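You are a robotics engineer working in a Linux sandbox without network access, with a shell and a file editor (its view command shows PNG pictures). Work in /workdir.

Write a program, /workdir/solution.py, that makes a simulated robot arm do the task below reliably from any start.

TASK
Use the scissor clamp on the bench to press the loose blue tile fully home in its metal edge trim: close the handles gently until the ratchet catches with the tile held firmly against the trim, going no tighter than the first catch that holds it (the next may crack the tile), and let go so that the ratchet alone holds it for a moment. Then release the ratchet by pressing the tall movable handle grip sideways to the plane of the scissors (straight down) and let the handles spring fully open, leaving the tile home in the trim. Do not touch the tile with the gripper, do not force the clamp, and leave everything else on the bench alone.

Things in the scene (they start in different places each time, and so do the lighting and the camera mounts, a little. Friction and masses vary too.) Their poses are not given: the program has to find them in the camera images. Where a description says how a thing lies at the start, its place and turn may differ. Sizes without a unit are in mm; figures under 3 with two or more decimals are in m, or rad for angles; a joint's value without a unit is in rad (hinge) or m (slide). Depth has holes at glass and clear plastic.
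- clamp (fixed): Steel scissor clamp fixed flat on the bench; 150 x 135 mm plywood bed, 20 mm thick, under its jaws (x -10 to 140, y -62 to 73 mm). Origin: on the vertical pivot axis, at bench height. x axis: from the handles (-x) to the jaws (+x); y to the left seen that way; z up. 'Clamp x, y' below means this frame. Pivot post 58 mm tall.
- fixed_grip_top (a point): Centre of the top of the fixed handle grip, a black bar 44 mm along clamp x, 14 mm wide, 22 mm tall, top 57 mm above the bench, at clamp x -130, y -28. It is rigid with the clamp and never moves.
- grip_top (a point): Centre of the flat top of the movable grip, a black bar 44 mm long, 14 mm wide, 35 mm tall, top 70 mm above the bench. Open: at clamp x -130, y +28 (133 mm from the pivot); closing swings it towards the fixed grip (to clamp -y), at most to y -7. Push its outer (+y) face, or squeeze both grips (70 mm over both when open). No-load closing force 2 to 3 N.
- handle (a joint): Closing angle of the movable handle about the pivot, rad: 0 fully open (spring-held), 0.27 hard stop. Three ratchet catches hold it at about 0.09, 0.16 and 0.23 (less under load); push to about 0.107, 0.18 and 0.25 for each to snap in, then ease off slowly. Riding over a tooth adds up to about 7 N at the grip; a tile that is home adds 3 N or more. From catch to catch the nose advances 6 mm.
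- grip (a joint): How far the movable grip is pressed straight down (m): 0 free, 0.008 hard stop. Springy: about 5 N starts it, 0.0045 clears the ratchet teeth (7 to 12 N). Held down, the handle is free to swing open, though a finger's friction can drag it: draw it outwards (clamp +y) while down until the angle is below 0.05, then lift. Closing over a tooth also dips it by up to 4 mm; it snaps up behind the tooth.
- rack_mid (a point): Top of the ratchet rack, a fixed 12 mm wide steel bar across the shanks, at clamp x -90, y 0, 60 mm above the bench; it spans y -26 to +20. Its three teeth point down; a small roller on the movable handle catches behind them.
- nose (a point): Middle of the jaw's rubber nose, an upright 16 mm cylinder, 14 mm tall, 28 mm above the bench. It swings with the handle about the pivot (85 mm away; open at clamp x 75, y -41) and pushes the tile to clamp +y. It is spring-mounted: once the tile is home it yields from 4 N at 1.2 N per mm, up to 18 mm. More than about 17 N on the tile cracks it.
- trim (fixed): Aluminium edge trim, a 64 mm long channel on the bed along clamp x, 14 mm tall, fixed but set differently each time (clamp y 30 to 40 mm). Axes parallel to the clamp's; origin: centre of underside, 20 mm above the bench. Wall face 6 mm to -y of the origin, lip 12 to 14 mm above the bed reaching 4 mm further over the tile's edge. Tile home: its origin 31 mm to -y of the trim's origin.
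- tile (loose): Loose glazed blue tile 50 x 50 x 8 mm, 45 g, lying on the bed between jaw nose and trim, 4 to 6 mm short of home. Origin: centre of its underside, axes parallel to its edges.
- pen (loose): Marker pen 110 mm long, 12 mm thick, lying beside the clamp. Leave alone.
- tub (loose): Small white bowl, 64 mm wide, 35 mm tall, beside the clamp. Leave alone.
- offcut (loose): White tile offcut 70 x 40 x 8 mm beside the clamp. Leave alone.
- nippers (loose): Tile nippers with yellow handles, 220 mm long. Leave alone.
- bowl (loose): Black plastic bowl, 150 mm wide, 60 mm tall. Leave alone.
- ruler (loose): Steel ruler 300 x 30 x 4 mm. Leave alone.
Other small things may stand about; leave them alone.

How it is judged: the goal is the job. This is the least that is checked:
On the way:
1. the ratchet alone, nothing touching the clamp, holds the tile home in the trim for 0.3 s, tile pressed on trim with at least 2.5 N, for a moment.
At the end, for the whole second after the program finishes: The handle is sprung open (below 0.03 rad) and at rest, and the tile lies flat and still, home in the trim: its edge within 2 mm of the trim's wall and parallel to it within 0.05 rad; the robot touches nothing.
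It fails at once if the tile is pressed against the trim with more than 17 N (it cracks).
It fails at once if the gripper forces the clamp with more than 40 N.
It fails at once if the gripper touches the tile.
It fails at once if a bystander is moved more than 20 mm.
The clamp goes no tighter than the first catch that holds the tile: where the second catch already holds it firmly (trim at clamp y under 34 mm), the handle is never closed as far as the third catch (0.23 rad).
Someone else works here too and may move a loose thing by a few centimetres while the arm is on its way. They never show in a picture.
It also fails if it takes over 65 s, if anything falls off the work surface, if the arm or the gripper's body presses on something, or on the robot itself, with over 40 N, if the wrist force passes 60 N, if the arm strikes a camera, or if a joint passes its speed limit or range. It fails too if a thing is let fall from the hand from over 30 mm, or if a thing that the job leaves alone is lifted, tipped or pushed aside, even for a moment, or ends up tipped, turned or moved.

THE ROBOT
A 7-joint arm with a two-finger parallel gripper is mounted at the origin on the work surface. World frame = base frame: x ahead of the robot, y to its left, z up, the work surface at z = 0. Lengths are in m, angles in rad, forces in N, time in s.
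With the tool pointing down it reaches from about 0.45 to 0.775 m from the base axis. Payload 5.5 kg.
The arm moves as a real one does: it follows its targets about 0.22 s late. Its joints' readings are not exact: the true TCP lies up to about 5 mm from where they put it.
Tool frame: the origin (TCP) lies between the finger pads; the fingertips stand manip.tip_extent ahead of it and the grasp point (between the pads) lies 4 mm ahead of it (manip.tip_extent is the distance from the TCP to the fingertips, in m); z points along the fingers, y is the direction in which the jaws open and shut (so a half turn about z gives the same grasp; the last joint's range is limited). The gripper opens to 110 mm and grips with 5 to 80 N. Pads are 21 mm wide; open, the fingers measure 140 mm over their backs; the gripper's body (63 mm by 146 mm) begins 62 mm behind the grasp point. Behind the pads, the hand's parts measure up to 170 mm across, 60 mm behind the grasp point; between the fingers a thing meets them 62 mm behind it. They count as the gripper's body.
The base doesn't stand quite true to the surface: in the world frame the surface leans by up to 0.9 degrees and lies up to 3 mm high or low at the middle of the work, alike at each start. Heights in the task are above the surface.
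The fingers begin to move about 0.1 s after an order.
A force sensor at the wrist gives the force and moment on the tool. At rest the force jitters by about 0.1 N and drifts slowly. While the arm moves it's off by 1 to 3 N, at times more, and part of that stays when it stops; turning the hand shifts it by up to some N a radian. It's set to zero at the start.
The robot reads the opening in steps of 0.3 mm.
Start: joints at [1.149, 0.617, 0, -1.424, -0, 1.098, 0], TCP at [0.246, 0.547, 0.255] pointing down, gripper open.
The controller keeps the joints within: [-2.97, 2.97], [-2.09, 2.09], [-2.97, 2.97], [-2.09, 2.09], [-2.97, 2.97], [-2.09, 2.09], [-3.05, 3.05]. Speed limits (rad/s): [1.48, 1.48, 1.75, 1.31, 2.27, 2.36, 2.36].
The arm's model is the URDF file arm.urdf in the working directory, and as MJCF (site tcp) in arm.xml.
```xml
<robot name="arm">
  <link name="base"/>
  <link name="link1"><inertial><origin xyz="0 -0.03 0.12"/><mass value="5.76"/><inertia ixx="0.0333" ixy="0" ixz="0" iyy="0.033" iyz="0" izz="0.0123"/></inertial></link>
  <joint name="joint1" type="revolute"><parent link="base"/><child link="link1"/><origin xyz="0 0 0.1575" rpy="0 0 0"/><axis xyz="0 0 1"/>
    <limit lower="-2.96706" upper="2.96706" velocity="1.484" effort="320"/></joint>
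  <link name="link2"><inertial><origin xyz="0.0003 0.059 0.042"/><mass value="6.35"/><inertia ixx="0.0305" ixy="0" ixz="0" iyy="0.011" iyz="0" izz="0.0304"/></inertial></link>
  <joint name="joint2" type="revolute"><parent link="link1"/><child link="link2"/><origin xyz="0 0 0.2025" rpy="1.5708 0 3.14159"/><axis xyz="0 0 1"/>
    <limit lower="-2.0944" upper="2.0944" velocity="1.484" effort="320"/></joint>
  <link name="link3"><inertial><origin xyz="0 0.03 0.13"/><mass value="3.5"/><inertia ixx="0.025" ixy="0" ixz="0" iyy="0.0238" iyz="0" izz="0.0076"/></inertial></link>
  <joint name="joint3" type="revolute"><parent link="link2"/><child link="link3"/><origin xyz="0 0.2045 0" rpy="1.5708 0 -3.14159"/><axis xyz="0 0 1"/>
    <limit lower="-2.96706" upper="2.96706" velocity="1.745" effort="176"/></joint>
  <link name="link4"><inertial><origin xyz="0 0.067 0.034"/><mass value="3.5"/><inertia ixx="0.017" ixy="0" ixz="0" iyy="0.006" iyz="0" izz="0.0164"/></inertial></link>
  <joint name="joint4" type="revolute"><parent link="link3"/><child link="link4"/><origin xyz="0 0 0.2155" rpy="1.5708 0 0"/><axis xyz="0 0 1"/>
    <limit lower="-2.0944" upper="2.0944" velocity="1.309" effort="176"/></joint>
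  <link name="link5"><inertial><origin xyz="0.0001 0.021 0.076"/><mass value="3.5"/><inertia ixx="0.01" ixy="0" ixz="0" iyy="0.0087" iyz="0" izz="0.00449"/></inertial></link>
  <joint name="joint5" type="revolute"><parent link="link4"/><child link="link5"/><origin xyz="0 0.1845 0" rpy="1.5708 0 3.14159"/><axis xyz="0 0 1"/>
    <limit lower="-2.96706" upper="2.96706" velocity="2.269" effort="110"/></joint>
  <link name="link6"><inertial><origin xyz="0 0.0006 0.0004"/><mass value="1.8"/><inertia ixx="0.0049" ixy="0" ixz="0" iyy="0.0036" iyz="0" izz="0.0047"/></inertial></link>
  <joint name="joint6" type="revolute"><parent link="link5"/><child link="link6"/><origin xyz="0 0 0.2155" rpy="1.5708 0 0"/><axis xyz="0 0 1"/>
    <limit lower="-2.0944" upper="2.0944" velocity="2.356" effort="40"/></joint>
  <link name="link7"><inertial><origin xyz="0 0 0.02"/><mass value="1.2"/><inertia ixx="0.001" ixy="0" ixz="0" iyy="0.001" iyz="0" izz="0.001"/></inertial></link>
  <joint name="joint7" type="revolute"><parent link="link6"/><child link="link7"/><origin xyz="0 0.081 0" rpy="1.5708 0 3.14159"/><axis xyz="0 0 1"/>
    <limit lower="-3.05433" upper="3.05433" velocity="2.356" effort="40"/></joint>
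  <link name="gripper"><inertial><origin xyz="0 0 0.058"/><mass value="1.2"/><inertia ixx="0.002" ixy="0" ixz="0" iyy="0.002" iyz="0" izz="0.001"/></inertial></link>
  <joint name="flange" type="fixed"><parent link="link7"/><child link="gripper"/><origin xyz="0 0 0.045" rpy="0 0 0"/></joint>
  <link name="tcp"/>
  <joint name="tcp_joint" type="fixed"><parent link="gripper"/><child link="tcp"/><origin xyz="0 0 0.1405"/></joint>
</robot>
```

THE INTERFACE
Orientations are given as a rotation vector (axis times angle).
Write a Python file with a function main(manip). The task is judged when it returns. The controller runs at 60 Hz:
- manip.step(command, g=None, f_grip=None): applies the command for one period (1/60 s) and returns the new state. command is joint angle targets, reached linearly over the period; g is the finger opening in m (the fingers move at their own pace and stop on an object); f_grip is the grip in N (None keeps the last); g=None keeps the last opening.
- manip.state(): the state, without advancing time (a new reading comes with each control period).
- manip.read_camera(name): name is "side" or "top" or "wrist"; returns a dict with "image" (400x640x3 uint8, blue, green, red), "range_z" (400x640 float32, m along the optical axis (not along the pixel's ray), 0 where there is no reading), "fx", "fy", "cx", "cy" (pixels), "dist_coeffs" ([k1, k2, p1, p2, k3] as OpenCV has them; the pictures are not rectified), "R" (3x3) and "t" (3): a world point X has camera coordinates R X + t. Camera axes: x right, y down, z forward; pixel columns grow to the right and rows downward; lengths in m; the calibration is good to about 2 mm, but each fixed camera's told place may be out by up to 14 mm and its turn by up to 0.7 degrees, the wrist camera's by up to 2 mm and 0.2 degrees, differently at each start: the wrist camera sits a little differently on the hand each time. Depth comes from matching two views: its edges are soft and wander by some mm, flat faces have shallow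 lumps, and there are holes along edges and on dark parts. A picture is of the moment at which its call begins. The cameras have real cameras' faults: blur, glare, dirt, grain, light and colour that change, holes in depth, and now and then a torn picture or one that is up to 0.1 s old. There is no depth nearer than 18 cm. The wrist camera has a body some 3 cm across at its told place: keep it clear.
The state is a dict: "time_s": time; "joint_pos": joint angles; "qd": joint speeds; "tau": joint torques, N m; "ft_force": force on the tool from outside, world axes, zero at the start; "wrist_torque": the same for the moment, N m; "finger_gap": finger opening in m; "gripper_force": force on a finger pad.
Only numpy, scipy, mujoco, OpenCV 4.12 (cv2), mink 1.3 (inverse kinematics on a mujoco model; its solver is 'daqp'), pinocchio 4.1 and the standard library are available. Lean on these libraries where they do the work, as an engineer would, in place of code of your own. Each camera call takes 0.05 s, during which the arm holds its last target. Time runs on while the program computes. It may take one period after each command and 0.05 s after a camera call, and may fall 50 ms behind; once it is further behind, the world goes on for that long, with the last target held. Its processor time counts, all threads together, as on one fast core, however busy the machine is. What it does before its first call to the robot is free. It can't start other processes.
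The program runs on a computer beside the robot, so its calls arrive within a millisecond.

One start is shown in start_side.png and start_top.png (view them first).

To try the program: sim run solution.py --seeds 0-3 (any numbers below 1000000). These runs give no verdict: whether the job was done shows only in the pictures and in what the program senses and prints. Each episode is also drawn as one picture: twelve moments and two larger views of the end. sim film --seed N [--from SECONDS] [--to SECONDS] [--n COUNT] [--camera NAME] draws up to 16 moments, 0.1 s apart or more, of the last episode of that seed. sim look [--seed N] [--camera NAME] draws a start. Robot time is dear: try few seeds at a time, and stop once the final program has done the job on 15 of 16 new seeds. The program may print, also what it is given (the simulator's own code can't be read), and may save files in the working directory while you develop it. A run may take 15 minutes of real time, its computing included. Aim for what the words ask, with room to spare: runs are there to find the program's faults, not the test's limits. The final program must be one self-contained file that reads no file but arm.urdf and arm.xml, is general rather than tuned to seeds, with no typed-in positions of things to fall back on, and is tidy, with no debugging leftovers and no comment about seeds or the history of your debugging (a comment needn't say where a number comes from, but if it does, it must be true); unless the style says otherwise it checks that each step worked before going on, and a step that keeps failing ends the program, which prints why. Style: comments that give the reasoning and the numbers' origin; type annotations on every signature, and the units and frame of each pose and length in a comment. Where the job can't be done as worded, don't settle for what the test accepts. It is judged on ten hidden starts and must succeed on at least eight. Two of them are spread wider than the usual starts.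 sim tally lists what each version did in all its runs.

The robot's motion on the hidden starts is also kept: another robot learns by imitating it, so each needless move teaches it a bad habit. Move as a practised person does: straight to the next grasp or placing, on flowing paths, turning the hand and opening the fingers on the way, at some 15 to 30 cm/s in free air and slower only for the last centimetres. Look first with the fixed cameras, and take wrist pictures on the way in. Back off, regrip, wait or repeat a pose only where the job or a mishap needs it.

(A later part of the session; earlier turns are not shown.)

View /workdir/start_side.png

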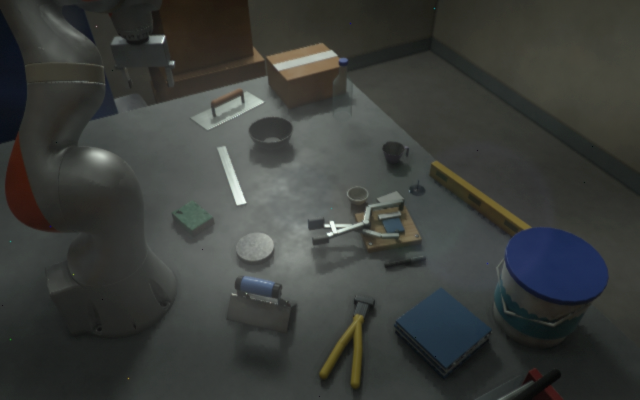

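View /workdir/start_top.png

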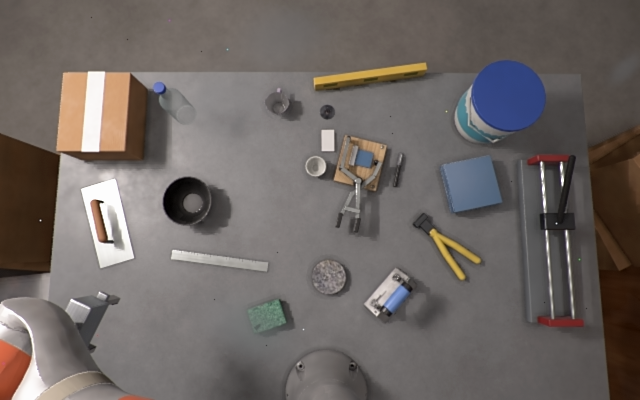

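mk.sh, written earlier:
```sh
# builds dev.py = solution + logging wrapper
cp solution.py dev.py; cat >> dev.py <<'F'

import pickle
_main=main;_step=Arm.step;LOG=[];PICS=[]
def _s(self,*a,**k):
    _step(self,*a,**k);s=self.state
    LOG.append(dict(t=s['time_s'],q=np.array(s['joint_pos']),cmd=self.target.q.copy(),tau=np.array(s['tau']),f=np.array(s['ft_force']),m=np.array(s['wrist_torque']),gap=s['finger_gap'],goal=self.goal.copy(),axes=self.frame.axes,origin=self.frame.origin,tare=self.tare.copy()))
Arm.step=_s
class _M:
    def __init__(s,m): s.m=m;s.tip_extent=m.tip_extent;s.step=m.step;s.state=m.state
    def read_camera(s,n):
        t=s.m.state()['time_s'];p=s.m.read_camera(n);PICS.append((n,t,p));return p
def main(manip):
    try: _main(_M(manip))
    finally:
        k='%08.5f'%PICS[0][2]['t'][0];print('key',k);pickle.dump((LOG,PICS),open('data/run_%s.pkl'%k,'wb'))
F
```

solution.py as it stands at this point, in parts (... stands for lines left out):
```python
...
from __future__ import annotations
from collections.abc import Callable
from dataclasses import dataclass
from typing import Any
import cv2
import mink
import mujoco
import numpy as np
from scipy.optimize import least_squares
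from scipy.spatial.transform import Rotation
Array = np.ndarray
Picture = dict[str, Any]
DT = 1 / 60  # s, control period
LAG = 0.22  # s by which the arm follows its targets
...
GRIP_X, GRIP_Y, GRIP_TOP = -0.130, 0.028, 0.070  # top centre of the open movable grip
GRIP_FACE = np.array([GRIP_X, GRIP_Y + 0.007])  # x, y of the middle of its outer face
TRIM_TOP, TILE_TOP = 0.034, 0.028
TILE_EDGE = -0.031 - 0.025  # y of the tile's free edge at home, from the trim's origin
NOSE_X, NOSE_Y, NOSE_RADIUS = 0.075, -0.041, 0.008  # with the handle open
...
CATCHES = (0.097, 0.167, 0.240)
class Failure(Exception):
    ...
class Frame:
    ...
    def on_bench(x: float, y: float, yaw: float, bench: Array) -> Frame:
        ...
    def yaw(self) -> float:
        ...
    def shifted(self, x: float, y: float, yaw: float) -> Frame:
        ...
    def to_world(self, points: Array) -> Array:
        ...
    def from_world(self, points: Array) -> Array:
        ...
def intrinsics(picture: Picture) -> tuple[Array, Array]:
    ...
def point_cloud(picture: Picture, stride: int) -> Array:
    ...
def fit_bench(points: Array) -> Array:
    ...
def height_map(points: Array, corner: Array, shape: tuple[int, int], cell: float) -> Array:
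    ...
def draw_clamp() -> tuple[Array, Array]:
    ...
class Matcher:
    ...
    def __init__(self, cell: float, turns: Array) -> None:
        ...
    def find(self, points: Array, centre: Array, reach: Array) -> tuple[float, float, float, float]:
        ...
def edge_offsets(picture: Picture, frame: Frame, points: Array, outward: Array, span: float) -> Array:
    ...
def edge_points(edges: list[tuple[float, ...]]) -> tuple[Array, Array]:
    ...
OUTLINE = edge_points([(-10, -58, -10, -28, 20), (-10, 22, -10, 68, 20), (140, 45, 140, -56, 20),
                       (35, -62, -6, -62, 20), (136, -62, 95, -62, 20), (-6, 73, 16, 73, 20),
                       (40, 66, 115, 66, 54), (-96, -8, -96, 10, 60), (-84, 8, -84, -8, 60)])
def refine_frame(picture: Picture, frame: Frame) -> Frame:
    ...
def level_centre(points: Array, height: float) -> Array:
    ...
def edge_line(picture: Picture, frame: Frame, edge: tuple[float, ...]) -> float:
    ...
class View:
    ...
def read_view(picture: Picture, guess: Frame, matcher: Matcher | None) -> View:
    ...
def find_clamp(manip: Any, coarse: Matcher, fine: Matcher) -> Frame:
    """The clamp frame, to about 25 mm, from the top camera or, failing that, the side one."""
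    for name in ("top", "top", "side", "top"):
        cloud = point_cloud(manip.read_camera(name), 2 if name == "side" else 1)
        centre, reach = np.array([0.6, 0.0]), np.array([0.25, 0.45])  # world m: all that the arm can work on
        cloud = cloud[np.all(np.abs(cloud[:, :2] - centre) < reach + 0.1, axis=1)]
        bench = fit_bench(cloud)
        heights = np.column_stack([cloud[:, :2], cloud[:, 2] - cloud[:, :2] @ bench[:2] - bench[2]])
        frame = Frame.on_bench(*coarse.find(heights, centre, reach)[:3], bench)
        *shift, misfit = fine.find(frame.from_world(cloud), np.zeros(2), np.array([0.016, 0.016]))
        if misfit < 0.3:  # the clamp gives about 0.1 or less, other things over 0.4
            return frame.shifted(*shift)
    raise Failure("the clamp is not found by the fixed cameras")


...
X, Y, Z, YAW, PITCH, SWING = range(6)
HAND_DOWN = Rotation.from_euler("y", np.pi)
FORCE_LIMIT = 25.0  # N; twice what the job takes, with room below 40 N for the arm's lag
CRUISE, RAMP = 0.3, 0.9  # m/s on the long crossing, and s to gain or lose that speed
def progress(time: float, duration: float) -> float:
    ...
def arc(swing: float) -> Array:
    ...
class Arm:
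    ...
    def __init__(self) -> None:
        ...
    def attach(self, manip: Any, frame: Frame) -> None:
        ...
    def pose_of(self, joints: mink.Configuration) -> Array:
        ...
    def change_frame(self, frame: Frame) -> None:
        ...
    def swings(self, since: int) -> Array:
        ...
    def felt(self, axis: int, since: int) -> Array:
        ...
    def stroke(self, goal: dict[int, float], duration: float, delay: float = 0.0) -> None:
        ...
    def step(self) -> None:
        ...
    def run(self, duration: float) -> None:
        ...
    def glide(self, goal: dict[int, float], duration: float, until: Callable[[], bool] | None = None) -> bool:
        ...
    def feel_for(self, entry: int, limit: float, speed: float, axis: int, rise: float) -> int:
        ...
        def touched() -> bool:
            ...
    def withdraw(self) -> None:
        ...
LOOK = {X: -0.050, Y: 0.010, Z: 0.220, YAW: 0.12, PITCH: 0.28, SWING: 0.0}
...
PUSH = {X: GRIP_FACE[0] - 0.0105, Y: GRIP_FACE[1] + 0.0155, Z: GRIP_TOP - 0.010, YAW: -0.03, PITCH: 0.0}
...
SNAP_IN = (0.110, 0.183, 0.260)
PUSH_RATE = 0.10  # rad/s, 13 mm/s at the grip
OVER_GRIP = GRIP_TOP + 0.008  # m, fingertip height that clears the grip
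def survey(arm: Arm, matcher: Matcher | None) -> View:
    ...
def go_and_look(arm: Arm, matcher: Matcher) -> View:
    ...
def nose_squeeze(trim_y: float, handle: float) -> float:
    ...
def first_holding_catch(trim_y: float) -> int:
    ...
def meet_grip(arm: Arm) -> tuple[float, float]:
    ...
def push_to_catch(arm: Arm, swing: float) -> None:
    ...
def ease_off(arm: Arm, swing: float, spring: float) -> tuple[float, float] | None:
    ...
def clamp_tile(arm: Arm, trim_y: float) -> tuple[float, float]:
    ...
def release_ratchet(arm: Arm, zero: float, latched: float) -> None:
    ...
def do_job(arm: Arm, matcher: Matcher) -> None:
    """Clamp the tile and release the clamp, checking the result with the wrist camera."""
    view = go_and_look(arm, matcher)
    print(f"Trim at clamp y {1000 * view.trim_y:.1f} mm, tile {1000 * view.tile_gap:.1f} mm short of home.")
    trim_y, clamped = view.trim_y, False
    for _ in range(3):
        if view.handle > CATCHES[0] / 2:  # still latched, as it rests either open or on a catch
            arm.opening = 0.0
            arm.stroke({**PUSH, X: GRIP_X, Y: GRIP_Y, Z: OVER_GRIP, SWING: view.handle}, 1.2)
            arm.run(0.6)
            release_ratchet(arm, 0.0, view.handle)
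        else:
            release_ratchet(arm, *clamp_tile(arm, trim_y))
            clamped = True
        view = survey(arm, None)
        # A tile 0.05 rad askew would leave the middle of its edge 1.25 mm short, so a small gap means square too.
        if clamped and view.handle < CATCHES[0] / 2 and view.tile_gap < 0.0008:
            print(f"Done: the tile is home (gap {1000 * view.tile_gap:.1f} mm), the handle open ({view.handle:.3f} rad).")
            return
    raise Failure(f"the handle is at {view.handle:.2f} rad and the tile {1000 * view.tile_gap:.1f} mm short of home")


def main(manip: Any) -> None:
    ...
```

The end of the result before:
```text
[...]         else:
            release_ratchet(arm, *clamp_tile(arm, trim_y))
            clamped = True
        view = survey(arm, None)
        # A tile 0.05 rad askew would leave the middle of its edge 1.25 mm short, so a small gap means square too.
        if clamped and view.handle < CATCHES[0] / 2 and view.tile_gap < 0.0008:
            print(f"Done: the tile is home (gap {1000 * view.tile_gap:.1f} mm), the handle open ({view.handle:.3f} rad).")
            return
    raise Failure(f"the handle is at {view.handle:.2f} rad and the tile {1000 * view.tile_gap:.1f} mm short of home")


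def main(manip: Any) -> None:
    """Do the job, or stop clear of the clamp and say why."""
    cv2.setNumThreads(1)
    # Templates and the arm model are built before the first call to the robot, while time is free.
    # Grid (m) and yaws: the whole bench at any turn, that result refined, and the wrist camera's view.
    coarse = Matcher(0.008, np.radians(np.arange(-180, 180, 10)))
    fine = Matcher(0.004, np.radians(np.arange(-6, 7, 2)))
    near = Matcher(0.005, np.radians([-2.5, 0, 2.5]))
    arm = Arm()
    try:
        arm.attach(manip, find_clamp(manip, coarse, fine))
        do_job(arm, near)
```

```bash
cd /workdir; sed -i 's/print(f"Done: the tile is home (gap {1000 \* view.tile_gap:.1f} mm), the handle open ({view.handle:.3f} rad).")/print(f"Done: tile home (gap {1000 * view.tile_gap:.1f} mm), handle open ({view.handle:.3f} rad).")/; s/# the clamp gives about 0.1 or less, other things over 0.4/# from the top camera the clamp gives about 0.05, and wrong matches over 0.4/' solution.py; awk 'length>120' solution.py; sim run solution.py --seeds 100-107 | tee log2.txt
```

```text
seed 100: ran (14.63 s, 0.1 s of it while the program computed)
  peaks (forces smoothed over 0.04 s; joint_speed as a share of its limit): {'wrist_N': 10.83, 'joint_speed': 0.36}
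  printed:
    Trim at clamp y 36.1 mm, tile 4.6 mm short of home.
    Catch 3 holds the tile at 0.241 rad (6.5 N at the grip).
    Done: tile home (gap -0.4 mm), handle open (0.002 rad).
seed 101: ran (15.17 s, 0.08 s of it while the program computed)
  peaks (forces smoothed over 0.04 s; joint_speed as a share of its limit): {'wrist_N': 8.89, 'joint_speed': 0.45}
  printed:
    Trim at clamp y 38.9 mm, tile 3.7 mm short of home.
    Catch 3 holds the tile at 0.244 rad (4.8 N at the grip).
    Done: tile home (gap -0.3 mm), handle open (0.003 rad).
seed 102: ran (13.62 s)
  peaks (forces smoothed over 0.04 s; joint_speed as a share of its limit): {'wrist_N': 8.28, 'joint_speed': 0.37}
  printed:
    Trim at clamp y 34.8 mm, tile 3.6 mm short of home.
    Catch 2 holds the tile at 0.167 rad (3.7 N at the grip).
    Done: tile home (gap -0.2 mm), handle open (0.008 rad).
seed 103: ran (14.2 s, 0.33 s of it while the program computed)
  peaks (forces smoothed over 0.04 s; joint_speed as a share of its limit): {'wrist_N': 9.12, 'joint_speed': 0.46}
  printed:
    Trim at clamp y 31.8 mm, tile 3.4 mm short of home.
    Catch 2 holds the tile at 0.169 rad (5.3 N at the grip).
    Done: tile home (gap -0.6 mm), handle open (0.010 rad).
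seed 104: ran (14.51 s, 0.16 s of it while the program computed)
  peaks (forces smoothed over 0.04 s; joint_speed as a share of its limit): {'wrist_N': 10.05, 'joint_speed': 0.33}
  printed:
    Trim at clamp y 37.4 mm, tile 4.7 mm short of home.
    Catch 3 holds the tile at 0.241 rad (5.6 N at the grip).
    Done: tile home (gap -0.3 mm), handle open (0.009 rad).
seed 105: ran (13.46 s, 0.31 s of it while the program computed)
  peaks (forces smoothed over 0.04 s; joint_speed as a share of its limit): {'wrist_N': 9.18, 'joint_speed': 0.35}
  printed:
    Trim at clamp y 32.4 mm, tile 4.3 mm short of home.
    Catch 2 holds the tile at 0.167 rad (4.8 N at the grip).
    Done: tile home (gap -0.4 mm), handle open (0.000 rad).
seed 106: ran (14.5 s, 0.35 s of it while the program computed)
  peaks (forces smoothed over 0.04 s; joint_speed as a share of its limit): {'wrist_N': 9.43, 'joint_speed': 0.48}
  printed:
    Trim at clamp y 31.8 mm, tile 5.0 mm short of home.
    Catch 2 holds the tile at 0.169 rad (5.4 N at the grip).
    Done: tile home (gap -0.5 mm), handle open (0.004 rad).
seed 107: ran (13.95 s)
  peaks (forces smoothed over 0.04 s; joint_speed as a share of its limit): {'wrist_N': 10.35, 'joint_speed': 0.48}
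  printed:
    Trim at clamp y 31.5 mm, tile 5.4 mm short of home.
    Catch 2 holds the tile at 0.163 rad (5.9 N at the grip).
    Done: tile home (gap -0.7 mm), handle open (0.009 rad).
seed 100 drawn, picture: /workdir/pics/film_39_100.png
seed 101 drawn, picture: /workdir/pics/film_39_101.png
seed 102 drawn, picture: /workdir/pics/film_39_102.png
seed 103 drawn, picture: /workdir/pics/film_39_103.png
seed 104 drawn, picture: /workdir/pics/film_39_104.png
seed 105 drawn, picture: /workdir/pics/film_39_105.png
seed 106 drawn, picture: /workdir/pics/film_39_106.png
seed 107 drawn, picture: /workdir/pics/film_39_107.png
8 run
```

```bash
cd /workdir; sim run solution.py --seeds 108-115 | grep -v drawn | tee log3.txt; python -c "
import cv2,glob
fs=sorted(glob.glob('pics/film_*_1[01][0-9].png'),key=lambda f:f[-7:]);I=[cv2.resize(cv2.imread(f)[675:,:600],None,fx=.7,fy=.7) for f in fs];print(len(I))
cv2.imwrite('z.png',cv2.vconcat([cv2.hconcat(I[i:i+4]) for i in range(0,16,4)]))"; sim tally solution.py
```

View /workdir/z.png

View /workdir/pics/film_39_107.png

```text
seed 108: ran (13.98 s)
  peaks (forces smoothed over 0.04 s; joint_speed as a share of its limit): {'wrist_N': 9.8, 'joint_speed': 0.43}
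  printed:
    Trim at clamp y 31.2 mm, tile 4.7 mm short of home.
    Catch 2 holds the tile at 0.169 rad (5.8 N at the grip).
    Done: tile home (gap -0.5 mm), handle open (0.004 rad).
seed 109: ran (13.43 s, 0.12 s of it while the program computed)
  peaks (forces smoothed over 0.04 s; joint_speed as a share of its limit): {'wrist_N': 9.2, 'joint_speed': 0.41}
  printed:
    Trim at clamp y 32.3 mm, tile 4.7 mm short of home.
    Catch 2 holds the tile at 0.167 rad (5.1 N at the grip).
    Done: tile home (gap -0.4 mm), handle open (0.011 rad).
seed 110: ran (14.72 s, 0.07 s of it while the program computed)
  peaks (forces smoothed over 0.04 s; joint_speed as a share of its limit): {'wrist_N': 9.2, 'joint_speed': 0.42}
  printed:
    Trim at clamp y 38.8 mm, tile 5.9 mm short of home.
    Catch 3 holds the tile at 0.244 rad (5.8 N at the grip).
    Done: tile home (gap -0.1 mm), handle open (0.001 rad).
seed 111: ran (14.27 s)
  peaks (forces smoothed over 0.04 s; joint_speed as a share of its limit): {'wrist_N': 9.53, 'joint_speed': 0.48}
  printed:
    Trim at clamp y 31.7 mm, tile 5.4 mm short of home.
    Catch 2 holds the tile at 0.164 rad (6.0 N at the grip).
    Done: tile home (gap -0.5 mm), handle open (0.003 rad).
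seed 112: ran (13.23 s)
  peaks (forces smoothed over 0.04 s; joint_speed as a share of its limit): {'wrist_N': 8.11, 'joint_speed': 0.38}
  printed:
    Trim at clamp y 35.2 mm, tile 5.4 mm short of home.
    Catch 2 holds the tile at 0.168 rad (2.7 N at the grip).
    Done: tile home (gap -0.1 mm), handle open (0.002 rad).
seed 113: ran (15.5 s)
  peaks (forces smoothed over 0.04 s; joint_speed as a share of its limit): {'wrist_N': 8.86, 'joint_speed': 0.54}
  printed:
    Trim at clamp y 39.6 mm, tile 5.4 mm short of home.
    Catch 3 holds the tile at 0.238 rad (4.3 N at the grip).
    Done: tile home (gap -0.7 mm), handle open (0.010 rad).
seed 114: ran (15.46 s, 0.06 s of it while the program computed)
  peaks (forces smoothed over 0.04 s; joint_speed as a share of its limit): {'wrist_N': 10.33, 'joint_speed': 0.6}
  printed:
    Trim at clamp y 36.5 mm, tile 4.2 mm short of home.
    Catch 3 holds the tile at 0.240 rad (6.1 N at the grip).
    Done: tile home (gap -0.4 mm), handle open (0.002 rad).
seed 115: ran (13.92 s)
  peaks (forces smoothed over 0.04 s; joint_speed as a share of its limit): {'wrist_N': 9.69, 'joint_speed': 0.47}
  printed:
    Trim at clamp y 31.6 mm, tile 5.5 mm short of home.
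    Catch 2 holds the tile at 0.166 rad (5.3 N at the grip).
    Done: tile home (gap -0.4 mm), handle open (0.004 rad).
8 run
16
version 1, grab.py: 8 runs, on seeds 0-7; peak wrist force 0 N, highest fall 0 mm, largest shift of a thing to be left alone 0 mm
version 2, grab2.py: 6 runs, on seeds 0-5; peak wrist force 1 N, highest fall 0 mm, largest shift of a thing to be left alone 0 mm
version 3, dev.py: 2 runs, on seeds 2-3; peak wrist force 33 N, highest fall 0 mm, largest shift of a thing to be left alone 0 mm
version 4, dev.py: 2 runs, on seeds 2-3; peak wrist force 26 N, highest fall 0 mm, largest shift of a thing to be left alone 0 mm
version 5, dev.py: 2 runs, on seeds 2-3; peak wrist force 10 N, highest fall 0 mm, largest shift of a thing to be left alone 0 mm
version 6, dev.py: 8 runs, on seeds 10-17; peak wrist force 11 N, highest fall 0 mm, largest shift of a thing to be left alone 0 mm
version 7, injA.py: 1 runs, on seeds 14; peak wrist force 9 N, highest fall 0 mm, largest shift of a thing to be left alone 0 mm
version 8, injB.py: 1 runs, on seeds 11; peak wrist force 9 N, highest fall 0 mm, largest shift of a thing to be left alone 0 mm
version 9, injC.py: 1 runs, on seeds 16; peak wrist force 21 N, highest fall 0 mm, largest shift of a thing to be left alone 0 mm
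version 10, solution.py as it stands: 16 runs, on seeds 100-115; peak wrist force 11 N, highest fall 0 mm, largest shift of a thing to be left alone 0 mm
```

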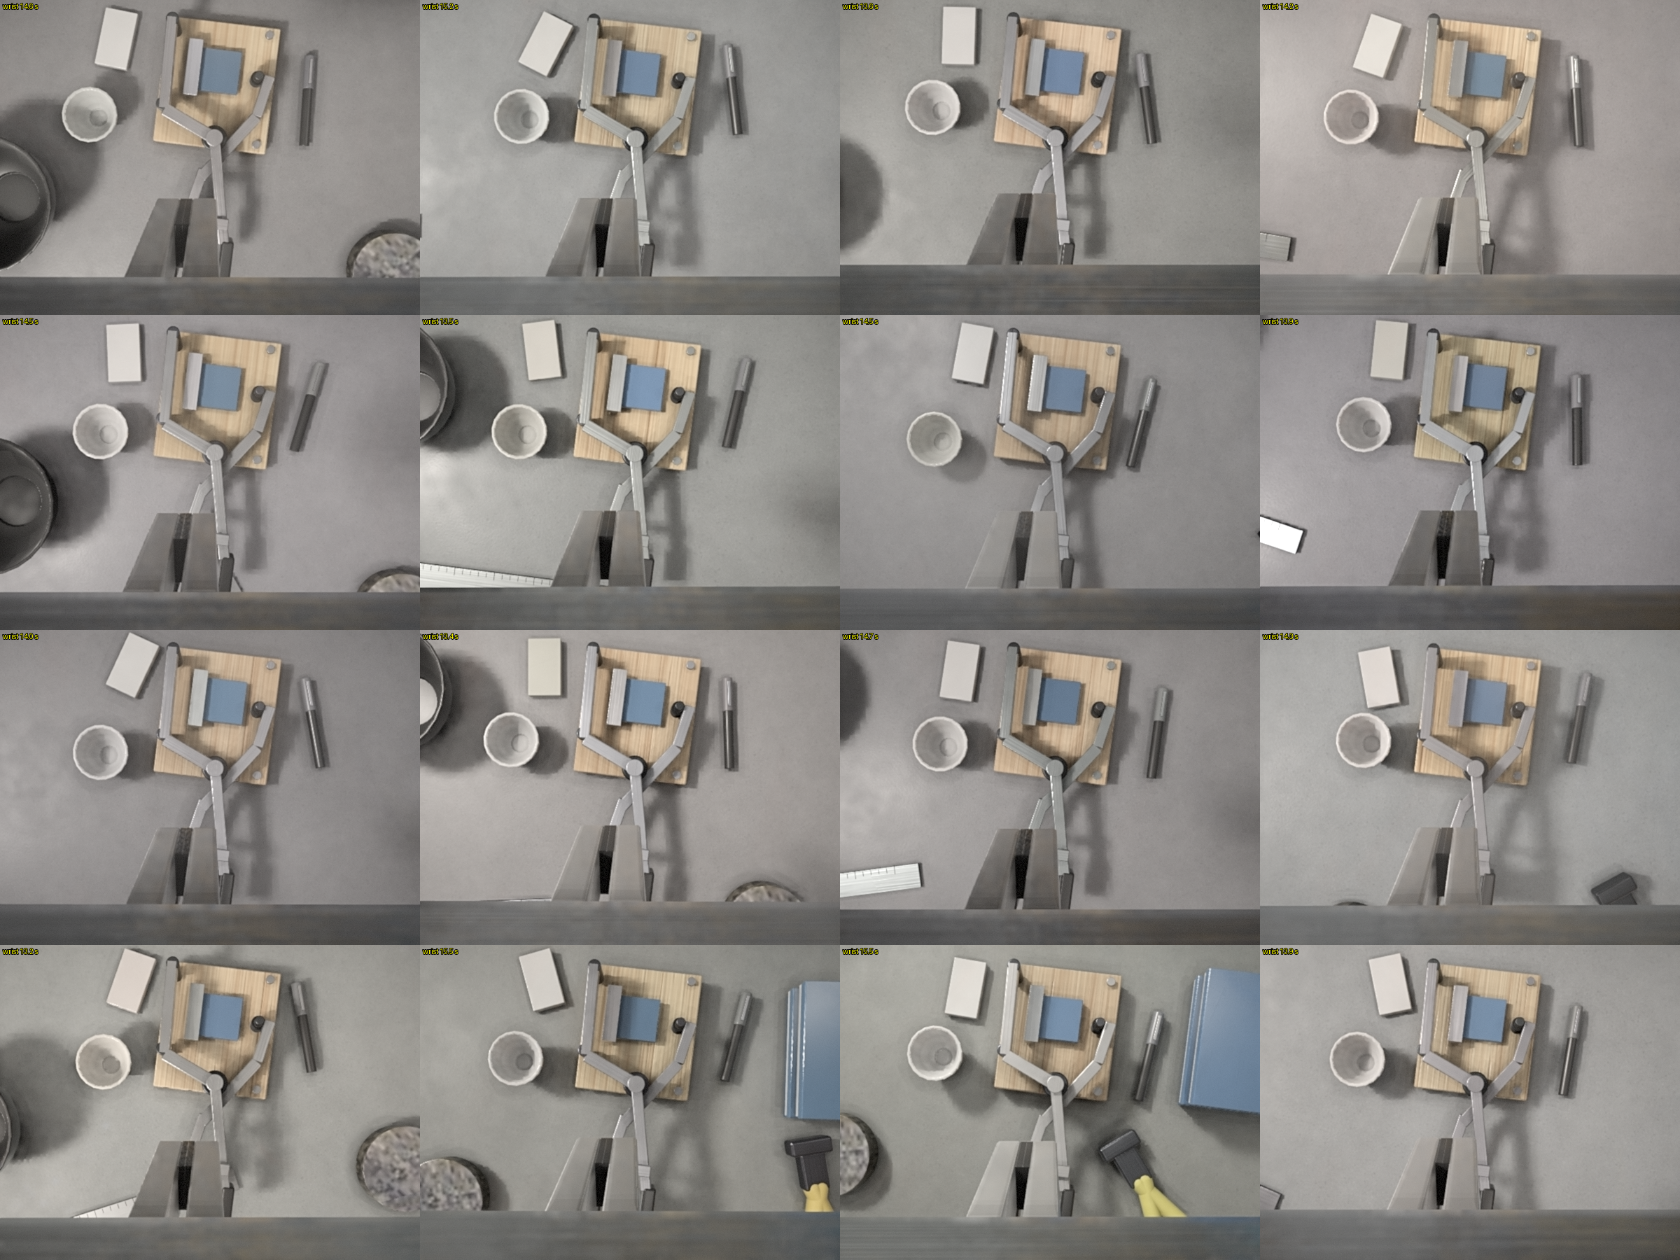

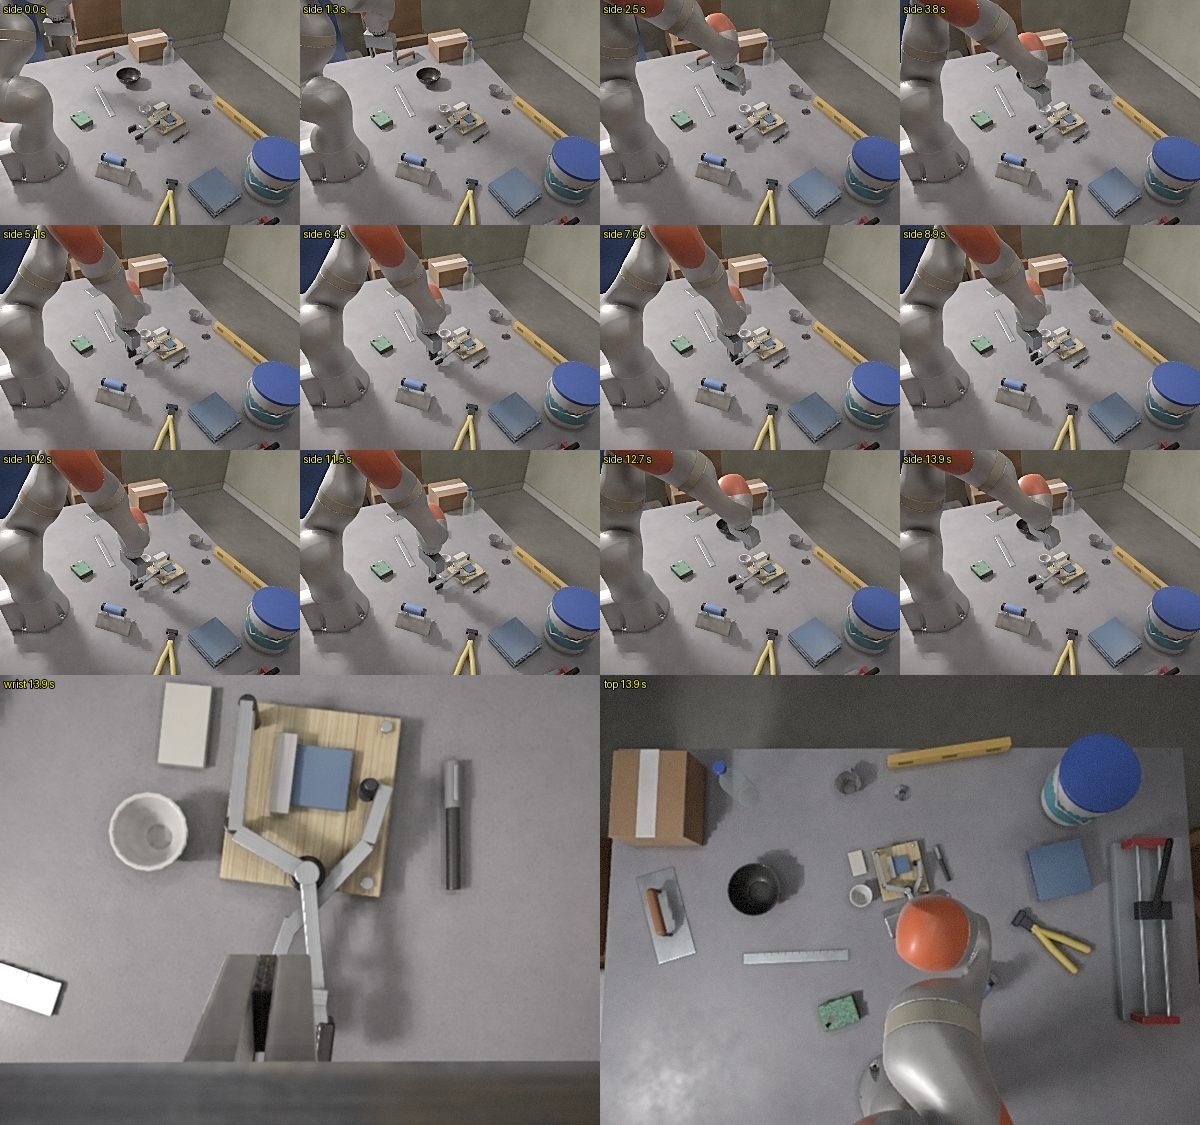

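```bash
cd /workdir; rm -rf inj?.py dev.py grab*.py v?.py pl*.py mk.sh z*.png log?.txt data __pycache__; ls; grep -n -i -E "dbg|seed|pickle" solution.py; wc -l solution.py
```

```text
arm.urdf
arm.xml
pics
solution.py
start_side.png
start_top.png
644 solution.py
```

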